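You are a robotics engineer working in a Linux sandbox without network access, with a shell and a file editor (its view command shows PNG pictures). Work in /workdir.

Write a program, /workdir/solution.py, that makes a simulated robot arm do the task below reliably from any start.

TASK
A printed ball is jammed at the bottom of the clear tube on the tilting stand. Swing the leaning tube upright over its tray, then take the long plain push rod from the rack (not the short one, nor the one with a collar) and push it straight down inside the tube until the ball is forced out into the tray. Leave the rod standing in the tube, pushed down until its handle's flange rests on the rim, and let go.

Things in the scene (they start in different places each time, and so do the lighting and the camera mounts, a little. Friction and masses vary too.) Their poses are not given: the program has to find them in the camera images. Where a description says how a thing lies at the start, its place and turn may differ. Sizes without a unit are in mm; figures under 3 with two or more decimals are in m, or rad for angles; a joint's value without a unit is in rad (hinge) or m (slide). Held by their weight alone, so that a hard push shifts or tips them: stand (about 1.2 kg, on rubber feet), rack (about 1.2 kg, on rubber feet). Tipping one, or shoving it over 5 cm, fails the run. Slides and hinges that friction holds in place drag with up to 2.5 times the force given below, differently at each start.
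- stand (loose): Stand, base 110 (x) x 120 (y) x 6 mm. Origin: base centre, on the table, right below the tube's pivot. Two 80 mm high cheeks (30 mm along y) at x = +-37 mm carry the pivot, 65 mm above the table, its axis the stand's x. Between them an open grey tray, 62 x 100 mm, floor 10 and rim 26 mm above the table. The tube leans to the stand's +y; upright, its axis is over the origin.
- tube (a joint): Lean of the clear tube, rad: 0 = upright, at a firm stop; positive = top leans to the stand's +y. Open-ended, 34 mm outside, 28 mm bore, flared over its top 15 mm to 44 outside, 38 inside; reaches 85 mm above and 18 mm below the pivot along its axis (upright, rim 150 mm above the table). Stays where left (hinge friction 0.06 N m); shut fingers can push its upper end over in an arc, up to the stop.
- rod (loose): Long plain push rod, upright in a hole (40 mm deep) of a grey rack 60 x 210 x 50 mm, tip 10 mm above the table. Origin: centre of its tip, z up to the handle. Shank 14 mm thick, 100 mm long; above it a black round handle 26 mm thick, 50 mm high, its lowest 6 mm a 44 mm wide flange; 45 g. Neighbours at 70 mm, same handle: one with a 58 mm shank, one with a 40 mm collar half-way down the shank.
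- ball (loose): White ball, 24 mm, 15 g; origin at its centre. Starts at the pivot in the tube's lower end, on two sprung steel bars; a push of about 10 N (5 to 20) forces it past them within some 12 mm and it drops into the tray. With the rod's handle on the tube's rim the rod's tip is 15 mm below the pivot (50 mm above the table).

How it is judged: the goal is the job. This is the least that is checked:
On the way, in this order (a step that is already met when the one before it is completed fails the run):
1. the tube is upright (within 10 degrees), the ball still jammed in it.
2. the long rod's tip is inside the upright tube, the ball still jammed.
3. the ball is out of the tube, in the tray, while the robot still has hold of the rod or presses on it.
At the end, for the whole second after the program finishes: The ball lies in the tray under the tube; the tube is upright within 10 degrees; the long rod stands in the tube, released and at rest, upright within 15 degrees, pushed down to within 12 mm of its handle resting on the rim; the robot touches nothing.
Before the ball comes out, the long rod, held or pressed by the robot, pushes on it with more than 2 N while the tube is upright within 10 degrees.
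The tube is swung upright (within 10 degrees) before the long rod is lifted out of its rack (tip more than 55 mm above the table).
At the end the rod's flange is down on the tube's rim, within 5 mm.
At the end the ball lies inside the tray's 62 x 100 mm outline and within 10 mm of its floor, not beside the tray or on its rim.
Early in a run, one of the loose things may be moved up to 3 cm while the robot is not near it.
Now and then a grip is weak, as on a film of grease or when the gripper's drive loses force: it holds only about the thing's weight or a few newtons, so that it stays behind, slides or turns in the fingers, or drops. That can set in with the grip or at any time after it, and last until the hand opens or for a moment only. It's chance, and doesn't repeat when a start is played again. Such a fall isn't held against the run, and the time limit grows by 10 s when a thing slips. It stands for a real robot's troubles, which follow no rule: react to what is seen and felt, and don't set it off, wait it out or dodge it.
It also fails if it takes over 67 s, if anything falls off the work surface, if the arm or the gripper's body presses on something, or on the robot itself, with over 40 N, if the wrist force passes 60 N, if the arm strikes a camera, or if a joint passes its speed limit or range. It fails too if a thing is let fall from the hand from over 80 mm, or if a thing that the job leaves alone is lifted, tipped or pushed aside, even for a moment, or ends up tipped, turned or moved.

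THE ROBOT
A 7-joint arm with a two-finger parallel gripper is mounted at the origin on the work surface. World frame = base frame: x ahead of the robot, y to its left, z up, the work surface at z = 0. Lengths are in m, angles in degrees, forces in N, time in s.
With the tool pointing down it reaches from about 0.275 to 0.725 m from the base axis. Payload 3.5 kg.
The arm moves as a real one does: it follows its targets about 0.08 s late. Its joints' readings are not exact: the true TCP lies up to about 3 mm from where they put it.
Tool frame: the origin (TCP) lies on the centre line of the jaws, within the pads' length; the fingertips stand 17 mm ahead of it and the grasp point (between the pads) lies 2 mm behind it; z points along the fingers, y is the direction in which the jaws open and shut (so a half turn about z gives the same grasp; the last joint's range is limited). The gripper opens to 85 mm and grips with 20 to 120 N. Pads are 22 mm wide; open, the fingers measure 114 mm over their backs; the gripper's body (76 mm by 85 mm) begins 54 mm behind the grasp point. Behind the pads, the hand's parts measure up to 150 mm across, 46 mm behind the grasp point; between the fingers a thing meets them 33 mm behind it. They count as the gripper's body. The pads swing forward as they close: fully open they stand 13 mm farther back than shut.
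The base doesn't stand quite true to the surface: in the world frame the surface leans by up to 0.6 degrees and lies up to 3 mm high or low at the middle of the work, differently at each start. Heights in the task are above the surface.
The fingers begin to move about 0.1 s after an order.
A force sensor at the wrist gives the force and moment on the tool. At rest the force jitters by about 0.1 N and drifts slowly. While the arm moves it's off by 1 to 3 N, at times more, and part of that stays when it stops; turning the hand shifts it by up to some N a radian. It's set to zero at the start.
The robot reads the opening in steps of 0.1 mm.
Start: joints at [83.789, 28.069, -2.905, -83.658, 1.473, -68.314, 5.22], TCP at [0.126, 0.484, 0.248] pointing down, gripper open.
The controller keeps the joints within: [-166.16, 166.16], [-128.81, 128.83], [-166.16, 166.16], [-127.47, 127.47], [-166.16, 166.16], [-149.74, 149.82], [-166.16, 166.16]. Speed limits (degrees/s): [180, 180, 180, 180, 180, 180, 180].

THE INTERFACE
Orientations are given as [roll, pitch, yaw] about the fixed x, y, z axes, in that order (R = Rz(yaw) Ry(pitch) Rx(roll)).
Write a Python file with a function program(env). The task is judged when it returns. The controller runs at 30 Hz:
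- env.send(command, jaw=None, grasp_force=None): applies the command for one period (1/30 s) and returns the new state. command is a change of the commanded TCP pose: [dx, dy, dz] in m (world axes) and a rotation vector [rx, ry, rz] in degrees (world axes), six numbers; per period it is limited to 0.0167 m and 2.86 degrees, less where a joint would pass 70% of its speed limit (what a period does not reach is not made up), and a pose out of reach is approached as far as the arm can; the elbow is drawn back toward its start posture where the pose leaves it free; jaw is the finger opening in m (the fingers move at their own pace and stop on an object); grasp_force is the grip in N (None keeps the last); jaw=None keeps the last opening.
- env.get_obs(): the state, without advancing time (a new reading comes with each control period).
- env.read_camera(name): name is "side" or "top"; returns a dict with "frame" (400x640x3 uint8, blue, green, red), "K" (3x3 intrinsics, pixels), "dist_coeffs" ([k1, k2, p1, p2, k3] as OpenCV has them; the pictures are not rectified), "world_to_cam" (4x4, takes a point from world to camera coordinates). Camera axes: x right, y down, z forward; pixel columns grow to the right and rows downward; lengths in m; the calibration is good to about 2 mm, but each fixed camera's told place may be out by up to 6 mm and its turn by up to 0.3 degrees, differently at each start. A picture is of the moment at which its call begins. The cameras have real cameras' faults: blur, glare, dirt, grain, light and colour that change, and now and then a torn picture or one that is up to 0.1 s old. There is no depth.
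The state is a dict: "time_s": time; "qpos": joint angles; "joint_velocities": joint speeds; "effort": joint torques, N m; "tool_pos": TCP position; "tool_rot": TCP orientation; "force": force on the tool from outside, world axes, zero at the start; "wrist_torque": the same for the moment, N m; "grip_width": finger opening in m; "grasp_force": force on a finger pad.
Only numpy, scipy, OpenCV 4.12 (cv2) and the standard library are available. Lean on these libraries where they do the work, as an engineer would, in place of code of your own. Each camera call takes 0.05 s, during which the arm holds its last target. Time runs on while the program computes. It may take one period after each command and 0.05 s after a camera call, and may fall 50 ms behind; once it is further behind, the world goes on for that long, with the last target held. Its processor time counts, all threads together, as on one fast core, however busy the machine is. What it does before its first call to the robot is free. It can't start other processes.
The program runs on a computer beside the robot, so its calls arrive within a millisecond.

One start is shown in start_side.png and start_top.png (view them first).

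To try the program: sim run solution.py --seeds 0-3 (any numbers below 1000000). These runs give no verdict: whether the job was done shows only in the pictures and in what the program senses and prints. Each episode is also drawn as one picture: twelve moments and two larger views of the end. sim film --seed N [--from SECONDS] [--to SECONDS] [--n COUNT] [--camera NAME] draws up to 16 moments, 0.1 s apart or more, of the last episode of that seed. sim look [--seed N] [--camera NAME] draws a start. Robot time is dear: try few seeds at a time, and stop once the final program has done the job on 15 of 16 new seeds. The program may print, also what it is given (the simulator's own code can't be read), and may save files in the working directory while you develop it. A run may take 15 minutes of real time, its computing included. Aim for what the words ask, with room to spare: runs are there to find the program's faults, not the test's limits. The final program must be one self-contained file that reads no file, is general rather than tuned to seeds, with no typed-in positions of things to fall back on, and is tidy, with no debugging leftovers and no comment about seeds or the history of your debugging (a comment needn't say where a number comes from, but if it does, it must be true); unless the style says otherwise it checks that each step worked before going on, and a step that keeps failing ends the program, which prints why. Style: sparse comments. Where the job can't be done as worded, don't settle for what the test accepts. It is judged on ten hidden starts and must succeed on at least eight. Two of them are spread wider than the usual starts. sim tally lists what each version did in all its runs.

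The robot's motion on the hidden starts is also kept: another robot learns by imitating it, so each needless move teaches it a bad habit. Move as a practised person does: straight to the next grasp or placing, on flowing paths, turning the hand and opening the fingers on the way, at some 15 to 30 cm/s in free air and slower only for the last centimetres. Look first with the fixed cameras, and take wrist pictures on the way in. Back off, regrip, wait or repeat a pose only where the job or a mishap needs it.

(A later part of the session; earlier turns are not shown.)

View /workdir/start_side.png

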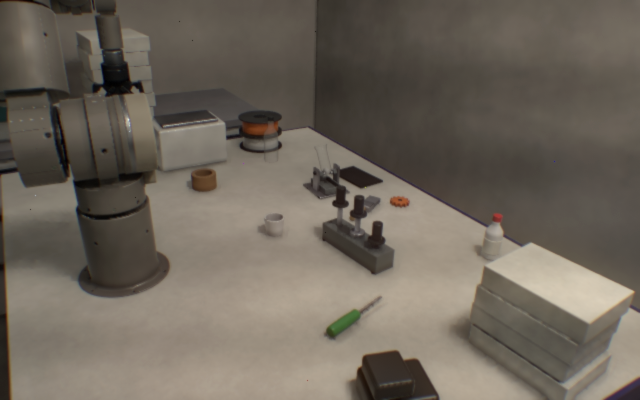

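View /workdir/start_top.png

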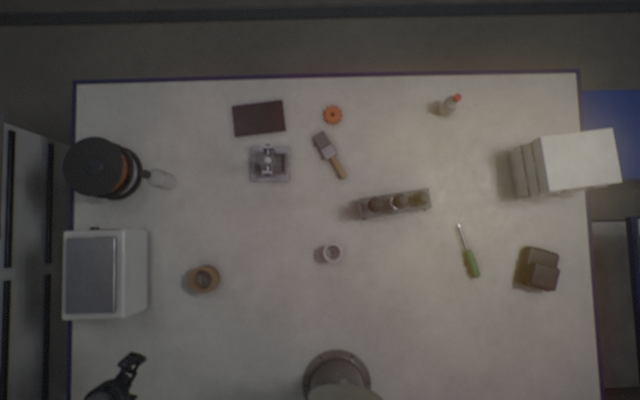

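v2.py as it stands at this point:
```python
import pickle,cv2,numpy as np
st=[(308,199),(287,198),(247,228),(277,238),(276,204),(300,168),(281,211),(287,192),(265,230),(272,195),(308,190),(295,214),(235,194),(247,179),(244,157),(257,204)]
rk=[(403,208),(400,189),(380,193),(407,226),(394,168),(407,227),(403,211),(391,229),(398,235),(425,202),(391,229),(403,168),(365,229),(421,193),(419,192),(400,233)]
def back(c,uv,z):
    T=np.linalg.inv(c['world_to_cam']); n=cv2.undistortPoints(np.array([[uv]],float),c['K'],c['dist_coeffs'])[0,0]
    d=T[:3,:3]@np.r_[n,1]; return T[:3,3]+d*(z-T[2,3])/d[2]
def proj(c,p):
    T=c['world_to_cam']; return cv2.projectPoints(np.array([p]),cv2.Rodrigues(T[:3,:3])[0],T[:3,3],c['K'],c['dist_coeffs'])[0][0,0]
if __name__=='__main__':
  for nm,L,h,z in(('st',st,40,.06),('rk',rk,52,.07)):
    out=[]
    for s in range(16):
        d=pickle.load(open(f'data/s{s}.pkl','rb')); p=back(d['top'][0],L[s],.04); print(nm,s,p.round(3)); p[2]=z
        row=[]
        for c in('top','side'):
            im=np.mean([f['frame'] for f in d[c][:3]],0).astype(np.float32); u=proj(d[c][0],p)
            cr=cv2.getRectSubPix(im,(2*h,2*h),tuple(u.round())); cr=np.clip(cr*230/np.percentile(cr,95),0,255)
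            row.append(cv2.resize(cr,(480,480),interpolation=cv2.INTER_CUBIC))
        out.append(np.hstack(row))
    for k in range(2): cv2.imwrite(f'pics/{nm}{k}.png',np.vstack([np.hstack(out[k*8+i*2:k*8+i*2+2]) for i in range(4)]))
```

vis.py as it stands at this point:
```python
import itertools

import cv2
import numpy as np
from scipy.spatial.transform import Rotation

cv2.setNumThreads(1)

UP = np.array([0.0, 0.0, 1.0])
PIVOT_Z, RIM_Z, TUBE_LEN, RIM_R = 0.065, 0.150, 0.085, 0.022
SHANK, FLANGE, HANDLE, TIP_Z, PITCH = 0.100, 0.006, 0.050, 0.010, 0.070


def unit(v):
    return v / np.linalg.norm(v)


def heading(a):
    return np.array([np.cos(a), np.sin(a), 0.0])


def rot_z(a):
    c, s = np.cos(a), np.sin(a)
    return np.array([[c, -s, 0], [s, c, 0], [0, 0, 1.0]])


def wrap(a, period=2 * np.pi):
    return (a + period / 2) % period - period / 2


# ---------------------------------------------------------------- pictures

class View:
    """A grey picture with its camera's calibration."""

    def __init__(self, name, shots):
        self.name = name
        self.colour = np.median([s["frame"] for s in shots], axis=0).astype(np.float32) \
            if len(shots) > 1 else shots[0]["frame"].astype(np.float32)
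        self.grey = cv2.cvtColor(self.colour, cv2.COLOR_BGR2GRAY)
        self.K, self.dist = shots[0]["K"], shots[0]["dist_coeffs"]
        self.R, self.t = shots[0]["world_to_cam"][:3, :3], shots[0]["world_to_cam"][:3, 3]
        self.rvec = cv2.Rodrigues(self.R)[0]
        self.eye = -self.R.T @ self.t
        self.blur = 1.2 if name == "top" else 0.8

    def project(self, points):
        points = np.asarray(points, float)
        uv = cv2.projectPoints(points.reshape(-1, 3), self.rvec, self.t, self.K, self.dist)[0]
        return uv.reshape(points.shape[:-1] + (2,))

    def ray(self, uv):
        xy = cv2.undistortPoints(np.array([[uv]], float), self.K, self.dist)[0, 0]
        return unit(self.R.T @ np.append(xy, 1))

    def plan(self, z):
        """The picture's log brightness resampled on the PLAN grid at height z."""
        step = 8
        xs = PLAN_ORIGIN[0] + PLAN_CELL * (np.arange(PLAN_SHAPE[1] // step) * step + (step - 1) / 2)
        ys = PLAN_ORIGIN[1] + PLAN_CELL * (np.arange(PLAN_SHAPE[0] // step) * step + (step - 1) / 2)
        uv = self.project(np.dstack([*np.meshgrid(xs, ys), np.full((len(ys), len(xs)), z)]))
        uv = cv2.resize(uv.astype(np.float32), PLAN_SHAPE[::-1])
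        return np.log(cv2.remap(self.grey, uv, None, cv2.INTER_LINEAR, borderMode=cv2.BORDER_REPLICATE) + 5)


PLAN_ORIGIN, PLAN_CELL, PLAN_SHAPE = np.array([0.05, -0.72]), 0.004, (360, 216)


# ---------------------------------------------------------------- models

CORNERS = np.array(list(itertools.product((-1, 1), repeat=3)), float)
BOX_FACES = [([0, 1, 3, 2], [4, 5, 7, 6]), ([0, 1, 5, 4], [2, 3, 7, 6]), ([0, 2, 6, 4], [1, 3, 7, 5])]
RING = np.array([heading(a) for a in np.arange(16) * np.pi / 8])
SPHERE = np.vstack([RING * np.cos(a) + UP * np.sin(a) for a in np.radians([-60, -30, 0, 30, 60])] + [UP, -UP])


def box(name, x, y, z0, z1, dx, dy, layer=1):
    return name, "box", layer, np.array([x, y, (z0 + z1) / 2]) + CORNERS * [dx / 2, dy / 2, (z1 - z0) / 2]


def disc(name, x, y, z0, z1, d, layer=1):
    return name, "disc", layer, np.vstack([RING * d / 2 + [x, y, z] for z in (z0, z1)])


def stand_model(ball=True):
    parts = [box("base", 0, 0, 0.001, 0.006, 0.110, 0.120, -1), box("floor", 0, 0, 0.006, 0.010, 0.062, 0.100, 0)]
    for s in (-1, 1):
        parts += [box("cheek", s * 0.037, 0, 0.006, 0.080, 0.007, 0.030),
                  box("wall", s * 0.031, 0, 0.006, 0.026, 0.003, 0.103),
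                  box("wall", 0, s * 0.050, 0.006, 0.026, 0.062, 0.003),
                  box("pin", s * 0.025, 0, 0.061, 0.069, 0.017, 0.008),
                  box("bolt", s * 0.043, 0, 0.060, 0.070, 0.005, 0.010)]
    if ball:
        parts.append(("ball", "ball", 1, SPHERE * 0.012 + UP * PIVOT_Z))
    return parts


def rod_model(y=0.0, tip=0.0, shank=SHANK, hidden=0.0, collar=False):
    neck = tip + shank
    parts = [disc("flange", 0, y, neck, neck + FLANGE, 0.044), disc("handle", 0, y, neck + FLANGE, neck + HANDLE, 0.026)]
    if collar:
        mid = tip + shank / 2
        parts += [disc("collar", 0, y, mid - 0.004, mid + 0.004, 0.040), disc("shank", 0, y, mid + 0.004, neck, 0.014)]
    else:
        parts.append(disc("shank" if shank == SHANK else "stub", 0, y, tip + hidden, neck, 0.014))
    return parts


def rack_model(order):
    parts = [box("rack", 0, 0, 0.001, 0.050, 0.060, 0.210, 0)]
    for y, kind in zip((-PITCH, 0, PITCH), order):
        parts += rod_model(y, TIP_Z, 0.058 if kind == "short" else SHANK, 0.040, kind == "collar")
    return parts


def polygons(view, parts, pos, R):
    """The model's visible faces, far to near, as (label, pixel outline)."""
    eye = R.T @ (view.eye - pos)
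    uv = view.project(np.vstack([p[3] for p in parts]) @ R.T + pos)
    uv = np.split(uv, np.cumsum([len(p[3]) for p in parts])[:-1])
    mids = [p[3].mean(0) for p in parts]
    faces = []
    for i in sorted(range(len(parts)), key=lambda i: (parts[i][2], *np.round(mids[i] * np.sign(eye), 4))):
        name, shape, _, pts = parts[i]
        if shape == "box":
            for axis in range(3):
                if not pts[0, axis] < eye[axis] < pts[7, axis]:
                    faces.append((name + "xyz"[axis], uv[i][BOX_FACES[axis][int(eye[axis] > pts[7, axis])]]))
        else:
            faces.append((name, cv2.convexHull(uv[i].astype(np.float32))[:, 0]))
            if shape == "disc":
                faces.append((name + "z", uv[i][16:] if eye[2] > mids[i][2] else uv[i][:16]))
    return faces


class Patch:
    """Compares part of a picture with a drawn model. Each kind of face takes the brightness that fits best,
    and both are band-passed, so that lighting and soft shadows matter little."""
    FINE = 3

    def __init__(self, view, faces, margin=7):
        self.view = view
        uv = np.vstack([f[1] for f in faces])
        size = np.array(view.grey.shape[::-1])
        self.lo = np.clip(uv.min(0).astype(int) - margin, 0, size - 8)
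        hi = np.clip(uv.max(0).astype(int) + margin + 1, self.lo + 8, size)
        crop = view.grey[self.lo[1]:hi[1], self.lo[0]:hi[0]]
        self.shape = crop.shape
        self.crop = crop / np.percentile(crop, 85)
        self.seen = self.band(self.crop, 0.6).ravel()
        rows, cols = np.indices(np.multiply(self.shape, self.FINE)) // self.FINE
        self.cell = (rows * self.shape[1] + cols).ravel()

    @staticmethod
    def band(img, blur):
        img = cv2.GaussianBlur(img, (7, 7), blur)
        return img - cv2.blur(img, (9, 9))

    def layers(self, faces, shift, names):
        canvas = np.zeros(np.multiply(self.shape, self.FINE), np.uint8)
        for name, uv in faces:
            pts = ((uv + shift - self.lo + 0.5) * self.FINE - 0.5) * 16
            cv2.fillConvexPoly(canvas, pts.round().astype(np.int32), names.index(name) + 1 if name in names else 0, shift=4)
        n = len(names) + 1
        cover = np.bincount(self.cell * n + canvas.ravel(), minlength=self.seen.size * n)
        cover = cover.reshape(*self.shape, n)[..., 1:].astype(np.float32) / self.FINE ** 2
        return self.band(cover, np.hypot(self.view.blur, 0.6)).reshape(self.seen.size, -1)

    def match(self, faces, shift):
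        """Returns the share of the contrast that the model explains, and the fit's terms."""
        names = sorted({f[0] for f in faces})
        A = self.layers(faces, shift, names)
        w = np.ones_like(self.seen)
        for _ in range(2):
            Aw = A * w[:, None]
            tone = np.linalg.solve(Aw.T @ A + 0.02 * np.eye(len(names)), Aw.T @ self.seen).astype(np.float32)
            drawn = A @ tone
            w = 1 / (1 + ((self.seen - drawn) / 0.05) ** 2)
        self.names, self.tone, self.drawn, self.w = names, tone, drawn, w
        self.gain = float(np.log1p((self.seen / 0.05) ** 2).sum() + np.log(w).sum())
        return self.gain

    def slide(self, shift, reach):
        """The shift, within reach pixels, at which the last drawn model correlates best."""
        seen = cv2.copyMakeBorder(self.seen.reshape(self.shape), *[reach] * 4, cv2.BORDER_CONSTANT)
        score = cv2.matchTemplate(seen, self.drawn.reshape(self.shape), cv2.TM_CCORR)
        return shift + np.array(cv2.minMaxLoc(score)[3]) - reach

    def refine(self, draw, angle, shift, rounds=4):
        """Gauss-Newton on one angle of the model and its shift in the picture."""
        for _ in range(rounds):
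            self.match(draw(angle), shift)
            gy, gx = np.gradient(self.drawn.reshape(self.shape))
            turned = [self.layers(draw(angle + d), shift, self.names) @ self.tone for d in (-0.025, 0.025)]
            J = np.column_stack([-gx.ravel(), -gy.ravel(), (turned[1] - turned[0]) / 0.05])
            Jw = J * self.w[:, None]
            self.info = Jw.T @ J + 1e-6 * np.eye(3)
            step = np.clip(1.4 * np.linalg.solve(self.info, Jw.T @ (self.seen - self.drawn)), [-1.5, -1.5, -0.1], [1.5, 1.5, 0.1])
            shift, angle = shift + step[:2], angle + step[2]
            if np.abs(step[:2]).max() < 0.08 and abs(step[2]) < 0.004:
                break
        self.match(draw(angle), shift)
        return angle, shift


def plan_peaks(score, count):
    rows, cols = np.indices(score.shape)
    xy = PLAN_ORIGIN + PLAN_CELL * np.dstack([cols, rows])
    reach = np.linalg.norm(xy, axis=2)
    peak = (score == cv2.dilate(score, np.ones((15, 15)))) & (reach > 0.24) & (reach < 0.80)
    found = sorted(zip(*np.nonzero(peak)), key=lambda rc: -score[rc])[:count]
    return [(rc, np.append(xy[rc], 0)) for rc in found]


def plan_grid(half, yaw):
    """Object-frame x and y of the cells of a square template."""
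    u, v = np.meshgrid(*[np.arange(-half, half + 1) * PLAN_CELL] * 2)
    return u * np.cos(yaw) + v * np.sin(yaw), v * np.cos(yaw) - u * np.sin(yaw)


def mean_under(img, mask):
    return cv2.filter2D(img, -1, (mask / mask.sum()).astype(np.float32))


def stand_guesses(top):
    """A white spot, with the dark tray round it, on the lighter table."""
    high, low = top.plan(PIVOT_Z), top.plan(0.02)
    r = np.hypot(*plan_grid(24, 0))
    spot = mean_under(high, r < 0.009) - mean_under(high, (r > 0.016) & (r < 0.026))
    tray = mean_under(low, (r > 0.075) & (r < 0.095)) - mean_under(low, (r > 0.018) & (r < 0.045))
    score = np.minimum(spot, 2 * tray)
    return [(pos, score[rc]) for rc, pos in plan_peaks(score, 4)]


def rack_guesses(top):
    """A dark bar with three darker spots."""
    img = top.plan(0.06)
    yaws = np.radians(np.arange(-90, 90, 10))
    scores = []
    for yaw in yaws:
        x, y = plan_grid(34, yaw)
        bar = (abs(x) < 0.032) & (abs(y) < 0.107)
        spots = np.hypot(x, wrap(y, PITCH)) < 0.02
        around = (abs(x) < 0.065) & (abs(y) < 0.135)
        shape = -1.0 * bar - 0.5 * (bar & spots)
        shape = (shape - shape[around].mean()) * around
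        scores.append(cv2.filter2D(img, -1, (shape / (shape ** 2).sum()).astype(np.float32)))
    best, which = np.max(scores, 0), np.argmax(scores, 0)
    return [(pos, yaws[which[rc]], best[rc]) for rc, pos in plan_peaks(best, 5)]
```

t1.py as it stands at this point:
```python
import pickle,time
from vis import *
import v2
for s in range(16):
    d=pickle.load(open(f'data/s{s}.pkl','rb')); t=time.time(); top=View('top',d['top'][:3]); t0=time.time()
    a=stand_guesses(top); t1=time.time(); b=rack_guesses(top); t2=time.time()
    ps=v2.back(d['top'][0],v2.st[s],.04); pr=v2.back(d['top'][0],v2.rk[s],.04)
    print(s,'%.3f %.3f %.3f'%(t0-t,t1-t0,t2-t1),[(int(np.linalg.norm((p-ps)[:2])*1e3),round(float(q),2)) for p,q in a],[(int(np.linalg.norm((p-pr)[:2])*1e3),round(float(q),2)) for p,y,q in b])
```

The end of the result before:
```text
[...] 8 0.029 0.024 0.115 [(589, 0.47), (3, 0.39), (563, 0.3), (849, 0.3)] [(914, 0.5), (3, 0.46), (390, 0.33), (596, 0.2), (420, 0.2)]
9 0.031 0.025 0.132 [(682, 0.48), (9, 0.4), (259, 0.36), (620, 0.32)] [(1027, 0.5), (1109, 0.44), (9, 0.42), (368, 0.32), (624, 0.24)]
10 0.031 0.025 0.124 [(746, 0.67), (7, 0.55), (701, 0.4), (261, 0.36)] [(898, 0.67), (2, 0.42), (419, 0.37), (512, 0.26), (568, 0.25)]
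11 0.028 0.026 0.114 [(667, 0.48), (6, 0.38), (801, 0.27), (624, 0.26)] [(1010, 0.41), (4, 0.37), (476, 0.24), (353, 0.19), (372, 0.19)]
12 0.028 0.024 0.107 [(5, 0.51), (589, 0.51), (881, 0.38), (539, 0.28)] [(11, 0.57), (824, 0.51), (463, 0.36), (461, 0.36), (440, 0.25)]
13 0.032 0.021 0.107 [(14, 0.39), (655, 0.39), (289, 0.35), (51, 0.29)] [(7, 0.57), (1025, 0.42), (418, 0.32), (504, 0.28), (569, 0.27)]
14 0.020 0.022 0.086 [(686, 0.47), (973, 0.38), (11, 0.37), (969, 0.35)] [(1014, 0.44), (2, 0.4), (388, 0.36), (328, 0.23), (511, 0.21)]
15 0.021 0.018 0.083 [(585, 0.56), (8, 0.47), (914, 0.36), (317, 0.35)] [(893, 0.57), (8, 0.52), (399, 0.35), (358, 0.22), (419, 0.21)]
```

```bash
cd /workdir; python3 - <<'E'
s=open('vis.py').read()
s=s.replace("np.array([0.05, -0.72]), 0.004, (360, 216)","np.array([0.12, -0.64]), 0.004, (320, 192)")
s=s.replace("& (reach > 0.24) & (reach < 0.80)","& (reach > 0.24) & (reach < 0.80) & (abs(xy[..., 1]) < 1.4 * xy[..., 0])")
s=s[:s.index("def stand_guesses")]+'''def spread_under(img, mask):
    return np.sqrt(np.maximum(mean_under(img ** 2, mask) - mean_under(img, mask) ** 2, 0) + 0.05 ** 2)


def stand_guesses(top):
    """A white spot, with the dark tray round it, on the plain lighter table."""
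    high, low = top.plan(PIVOT_Z), top.plan(0.02)
    r = np.hypot(*plan_grid(24, 0))
    ring, outside = (r > 0.016) & (r < 0.026), (r > 0.075) & (r < 0.095)
    spot = mean_under(high, r < 0.009) - mean_under(high, ring)
    tray = mean_under(low, outside) - mean_under(low, (r > 0.018) & (r < 0.045))
    score = np.minimum(spot, 2 * tray) / (spread_under(high, ring) + spread_under(low, outside))
    return [pos for _, pos in plan_peaks(score, 3)]


def rack_guesses(top):
    """A dark bar with three darker spots."""
    img = top.plan(0.06)
    yaws = np.radians(np.arange(-90, 90, 12))
    scores = []
    for yaw in yaws:
        x, y = plan_grid(34, yaw)
        bar = (abs(x) < 0.032) & (abs(y) < 0.107)
        spots = np.hypot(x, wrap(y, PITCH)) < 0.02
        around = (abs(x) < 0.065) & (abs(y) < 0.135)
        shape = -1.0 * bar - 0.5 * (bar & spots)
        shape = (shape - shape[around].mean()) * around
        scores.append(cv2.filter2D(img, -1, (shape / (shape ** 2).sum()).astype(np.float32)))
    best = np.max(scores, 0) / spread_under(img, np.hypot(x, y) < 0.13)
    which = np.argmax(scores, 0)
    return [(pos, yaws[which[rc]]) for rc, pos in plan_peaks(best, 3)]


class Thing:
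    """The stand or the rack: a model with its pose on the table."""

    def __init__(self, parts, pos, yaw):
        self.parts, self.pos, self.yaw = parts, pos, yaw
        self.gain, self.rays = {}, {}

    def faces(self, view, yaw=None, parts=None):
        return polygons(view, parts or self.parts, self.pos, rot_z(self.yaw if yaw is None else yaw))

    def fit(self, view, reach=0, rounds=4):
        patch = Patch(view, self.faces(view), 7 + reach)
        shift = np.zeros(2)
        if reach:
            patch.match(self.faces(view), shift)
            shift = patch.slide(shift, reach)
        yaw, shift = patch.refine(lambda a: self.faces(view, a), self.yaw, shift, rounds)
        return patch, yaw, shift
'''
open('vis.py','w').write(s)
E
cat > t1.py <<'E'
import pickle,time
from vis import *
import v2
KINDS=list(itertools.permutations(('long','short','collar')))
def show(P,faces,shift):
    im=cv2.resize(np.clip(P.crop*220,0,255).astype(np.uint8),None,fx=5,fy=5,interpolation=cv2.INTER_CUBIC); im=cv2.cvtColor(im,cv2.COLOR_GRAY2BGR)
    for n,uv in faces: cv2.polylines(im,[(((uv+shift-P.lo+.5)*5-.5)*16).astype(np.int32)],True,(0,0,255),1,cv2.LINE_AA,4)
    o=np.zeros((480,480,3),np.uint8); im=im[:480,:480]; o[:im.shape[0],:im.shape[1]]=im; return o
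out=[]
for s in range(16):
    d=pickle.load(open(f'data/s{s}.pkl','rb')); top=View('top',d['top'][:3]); side=View('side',d['side'][:3]); t0=time.time()
    a=stand_guesses(top); b=rack_guesses(top)
    ps=v2.back(d['top'][0],v2.st[s],.04); pr=v2.back(d['top'][0],v2.rk[s],.04)
    print(s,[int(np.linalg.norm((p-ps)[:2])*1e3) for p in a],[int(np.linalg.norm((p-pr)[:2])*1e3) for p,y in b])
    t=time.time()
    S=Thing(stand_model(),a[0],0); P=Patch(top,S.faces(top,.78)); ys=np.radians(np.arange(-90,90,15)); g=[P.match(S.faces(top,y),0) for y in ys]; S.yaw=ys[np.argmax(g)]
    print('  ',np.round(g),time.time()-t)
    row=[]
    for v,r in((top,0),(side,6)):
        t=time.time();P,y,sh=S.fit(v,r); print('  S',v.name,np.degrees(y).round(1),sh.round(2),round(P.gain),round(P.gain/np.log1p((P.seen/.05)**2).sum(),2),round(time.time()-t,3)); row.append(show(P,S.faces(v,y),sh)); S.yaw=y
    R=Thing(rack_model(KINDS[0]),*b[0])
    for v,r in((top,0),(side,8)):
        res=[]
        for k in KINDS:
            R.parts=rack_model(k); P,y,sh=R.fit(v,r); res.append((P.gain,P,y,sh,k))
        g,P,y,sh,k=max(res,key=lambda r:r[0]); R.parts=rack_model(k)
        print('  R',v.name,np.degrees(y).round(1),sh.round(2),[round(r[0]) for r in res],k,round(P.gain/np.log1p((P.seen/.05)**2).sum(),2)); row.append(show(P,R.faces(v,y),sh)); R.yaw=y
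    out.append(np.hstack(row))
for k in range(4): cv2.imwrite(f'pics/f{k}.png',np.vstack(out[k*4:k*4+4]))
E
export OMP_NUM_THREADS=1 OPENBLAS_NUM_THREADS=1; python3 t1.py
```

View /workdir/pics/f0.png

```text
0 [10, 351, 194] [6, 572, 249]
   [117. 101.  95. 126. 211. 138.  97.  91.  99.  93. 106.  99.] 0.03827619552612305
  S top -25.2 [0.67 0.38] 260 0.37 0.023
  S side -24.8 [-1.26  1.68] 853 0.37 0.022
  R top -22.7 [-0.52  0.96] [429, 695, 485, 570, 596, 393] ('long', 'collar', 'short') 0.49
  R side -22.9 [-3.34  1.09] [321, 811, 284, 365, 1544, 411] ('collar', 'long', 'short') 0.28
1 [4, 399, 353] [2, 239, 606]
   [120. 179. 195. 135. 126. 156. 143. 219. 248. 130. 105. 137.] 0.032510995864868164
  S top 23.4 [ 1.02 -0.12] 383 0.37 0.028
  S side 26.5 [0.46 1.59] 170 0.07 0.037
  R top 25.2 [-0.32  0.83] [544, 656, 434, 379, 724, 590] ('collar', 'long', 'short') 0.63
  R side 23.5 [ 2.57 -0.12] [159, 218, 360, 223, 205, 154] ('short', 'long', 'collar') 0.04
2 [8, 146, 264] [3, 233, 291]
   [213. 179. 201. 177. 187. 212. 468. 248. 160. 140. 238. 167.] 0.0331568717956543
  S top -1.7 [-0.22  0.49] 514 0.3 0.025
  S side -2.7 [-1.18 -0.28] 1073 0.36 0.038
  R top -10.4 [-0.78 -0.33] [1104, 871, 805, 841, 820, 1102] ('long', 'short', 'collar') 0.63
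  R side -10.8 [-1.8  -1.18] [1923, 1279, 1276, 1126, 1318, 1853] ('long', 'short', 'collar') 0.28
3 [12, 196, 134] [1, 349, 516]
   [138. 144. 172. 159. 153. 153. 124. 149. 240. 265. 173. 128.] 0.03231239318847656
  S top 40.7 [ 0.85 -0.39] 316 0.23 0.031
  S side 40.0 [0.46 0.24] 286 0.07 0.036
  R top -8.5 [-1.39 -2.6 ] [715, 497, 385, 443, 519, 748] ('collar', 'short', 'long') 0.44
  R side -9.4 [0.35 0.15] [2160, 891, 705, 867, 1551, 2908] ('collar', 'short', 'long') 0.35
4 [4, 256, 362] [4, 306, 219]
   [139. 115. 108. 101. 161. 501. 191. 111. 107. 144. 112. 169.] 0.03222322463989258
  S top -15.5 [-0.39 -0.32] 534 0.43 0.028
  S side -15.4 [-0.68  0.18] 949 0.42 0.033
  R top -7.4 [1.16 2.48] [308, 806, 402, 561, 648, 286] ('long', 'collar', 'short') 0.49
  R side -7.0 [-1.36  1.15] [1218, 2365, 1125, 1077, 2365, 1203] ('long', 'collar', 'short') 0.35
5 [9, 370, 245] [7, 538, 601]
   [160. 154. 112. 144. 330. 285. 166. 121. 140. 143. 207. 187.] 0.033414363861083984
  S top -23.3 [0.36 0.68] 458 0.41 0.03
  S side -23.1 [-0.42  0.05] 663 0.18 0.034
  R top -25.3 [-0.96 -0.03] [417, 536, 628, 711, 496, 460] ('short', 'collar', 'long') 0.53
  R side -25.4 [-0.65  0.1 ] [675, 656, 1213, 1211, 617, 673] ('short', 'long', 'collar') 0.21
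6 [2, 241, 210] [3, 294, 210]
   [123. 102.  85.  92.  99. 108. 229. 290. 111.  77.  79.  82.] 0.03271794319152832
  S top 9.5 [ 0.69 -0.01] 396 0.37 0.022
  S side 7.9 [ 1.47 -1.4 ] 873 0.32 0.037
  R top 34.1 [0.51 2.4 ] [406, 410, 686, 649, 462, 413] ('short', 'long', 'collar') 0.42
  R side 33.8 [-2.   -1.42] [1513, 1458, 3331, 3249, 1565, 1556] ('short', 'long', 'collar') 0.43
7 [12, 234, 196] [8, 256, 254]
   [226. 164. 177. 425. 286. 200. 145. 215. 145. 166. 160. 202.] 0.03285384178161621
  S top -43.5 [0.63 0.51] 474 0.35 0.029
  S side -43.4 [-2.21  0.13] 821 0.3 0.034
  R top -19.3 [-0.67 -2.94] [665, 840, 599, 571, 843, 691] ('collar', 'long', 'short') 0.49
  R side -19.9 [-0.28 -1.23] [494, 1180, 458, 449, 1325, 611] ('collar', 'long', 'short') 0.31
8 [1, 287, 438] [7, 246, 424]
   [107.  79.  66.  65.  83. 116. 338. 110.  63.  80.  95.  81.] 0.031537532806396484
  S top -2.2 [ 0.07 -0.43] 420 0.37 0.023
  S side -4.2 [0.32 2.12] 904 0.45 0.036
  R top -0.7 [0.95 3.16] [544, 323, 224, 160, 320, 512] ('long', 'short', 'collar') 0.36
  R side -1.0 [-1.71  4.17] [868, 1030, 996, 978, 1050, 947] ('collar', 'long', 'short') 0.2
9 [8, 258, 259] [6, 349, 624]
   [121. 170. 152. 171. 128. 162. 138. 361. 159. 131. 104. 146.] 0.032510995864868164
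  S top 17.5 [0.54 0.05] 398 0.35 0.028
  S side 15.5 [-0.97  0.28] 318 0.12 0.036
  R top -38.3 [-2.61  0.37] [238, 400, 428, 597, 381, 183] ('short', 'collar', 'long') 0.42
  R side -39.3 [-2.15  0.63] [148, 109, 119, 153, 135, 141] ('short', 'collar', 'long') 0.03
10 [4, 262, 358] [0, 506, 76]
   [ 81.  82. 139. 358. 118.  76. 101.  88.  79. 124.  79.  76.] 0.03159832954406738
  S top -44.5 [-0.62  0.17] 383 0.31 0.029
  S side -43.5 [-2.13 -1.79] 741 0.22 0.035
  R top -4.5 [-0.53  0.58] [399, 535, 586, 718, 502, 444] ('short', 'collar', 'long') 0.55
  R side -4.9 [-2.84 -2.27] [408, 738, 1238, 1222, 734, 343] ('short', 'long', 'collar') 0.2
11 [4, 249, 159] [5, 233, 348]
   [ 90.  70. 170. 275.  67.  70.  68.  81. 114. 139.  88.  69.] 0.03208637237548828
  S top -50.8 [-0.1  -0.28] 432 0.44 0.028
  S side -50.3 [ 1.85 -0.71] 997 0.46 0.036
  R top -14.8 [1.56 1.42] [138, 625, 305, 407, 496, 134] ('long', 'collar', 'short') 0.5
  R side -14.2 [ 1.45 -0.33] [861, 1774, 783, 739, 1847, 868] ('collar', 'long', 'short') 0.36
12 [7, 288, 651] [12, 228, 494]
   [174. 173. 162. 251. 922. 260. 160. 135. 110. 159. 302. 135.] 0.032865285873413086
  S top -29.2 [-0.45  0.62] 1108 0.5 0.022
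  S side -30.6 [-1.95  0.96] 393 0.13 0.03
  R top -16.8 [ 3.   -2.02] [539, 497, 72, 213, 471, 548] ('collar', 'short', 'long') 0.26
  R side -16.3 [0.64 1.11] [2174, 844, 931, 899, 898, 2206] ('collar', 'short', 'long') 0.37
13 [13, 287, 366] [3, 300, 230]
   [279. 226. 150. 162. 234. 314. 402. 197. 182. 188. 172. 170.] 0.032585859298706055
  S top -4.3 [ 0.69 -0.33] 592 0.28 0.025
  S side -7.3 [-0.72  1.93] 1081 0.47 0.034
  R top 12.7 [ 0.15 -0.84] [563, 463, 752, 687, 477, 492] ('short', 'long', 'collar') 0.57
  R side 11.9 [-0.81  2.13] [1002, 1204, 3208, 3101, 1281, 1011] ('short', 'long', 'collar') 0.4
14 [10, 249, 400] [2, 329, 194]
   [158. 156. 156. 137. 128. 133. 157. 394. 237. 112. 119. 136.] 0.0331881046295166
  S top 19.8 [0.17 0.55] 526 0.41 0.027
  S side 20.9 [0.21 1.8 ] 1396 0.46 0.033
  R top -4.5 [ 1.04 -2.08] [366, 406, 720, 779, 412, 371] ('short', 'collar', 'long') 0.42
  R side -4.5 [3.29 1.61] [925, 909, 2779, 2832, 929, 996] ('short', 'collar', 'long') 0.36
15 [9, 319, 199] [9, 306, 224]
   [224. 170. 191. 333. 222. 121. 120. 135. 103. 189. 112. 178.] 0.03205990791320801
  S top -40.6 [-0.92  1.12] 618 0.42 0.032
  S side -40.1 [-0.84  1.74] 1027 0.47 0.035
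  R top -6.3 [-0.3  -2.61] [119, 168, 107, 102, 168, 100] ('long', 'collar', 'short') 0.1
  R side -8.1 [ 0.69 -0.13] [121, 169, 169, 164, 175, 133] ('collar', 'long', 'short') 0.03
```

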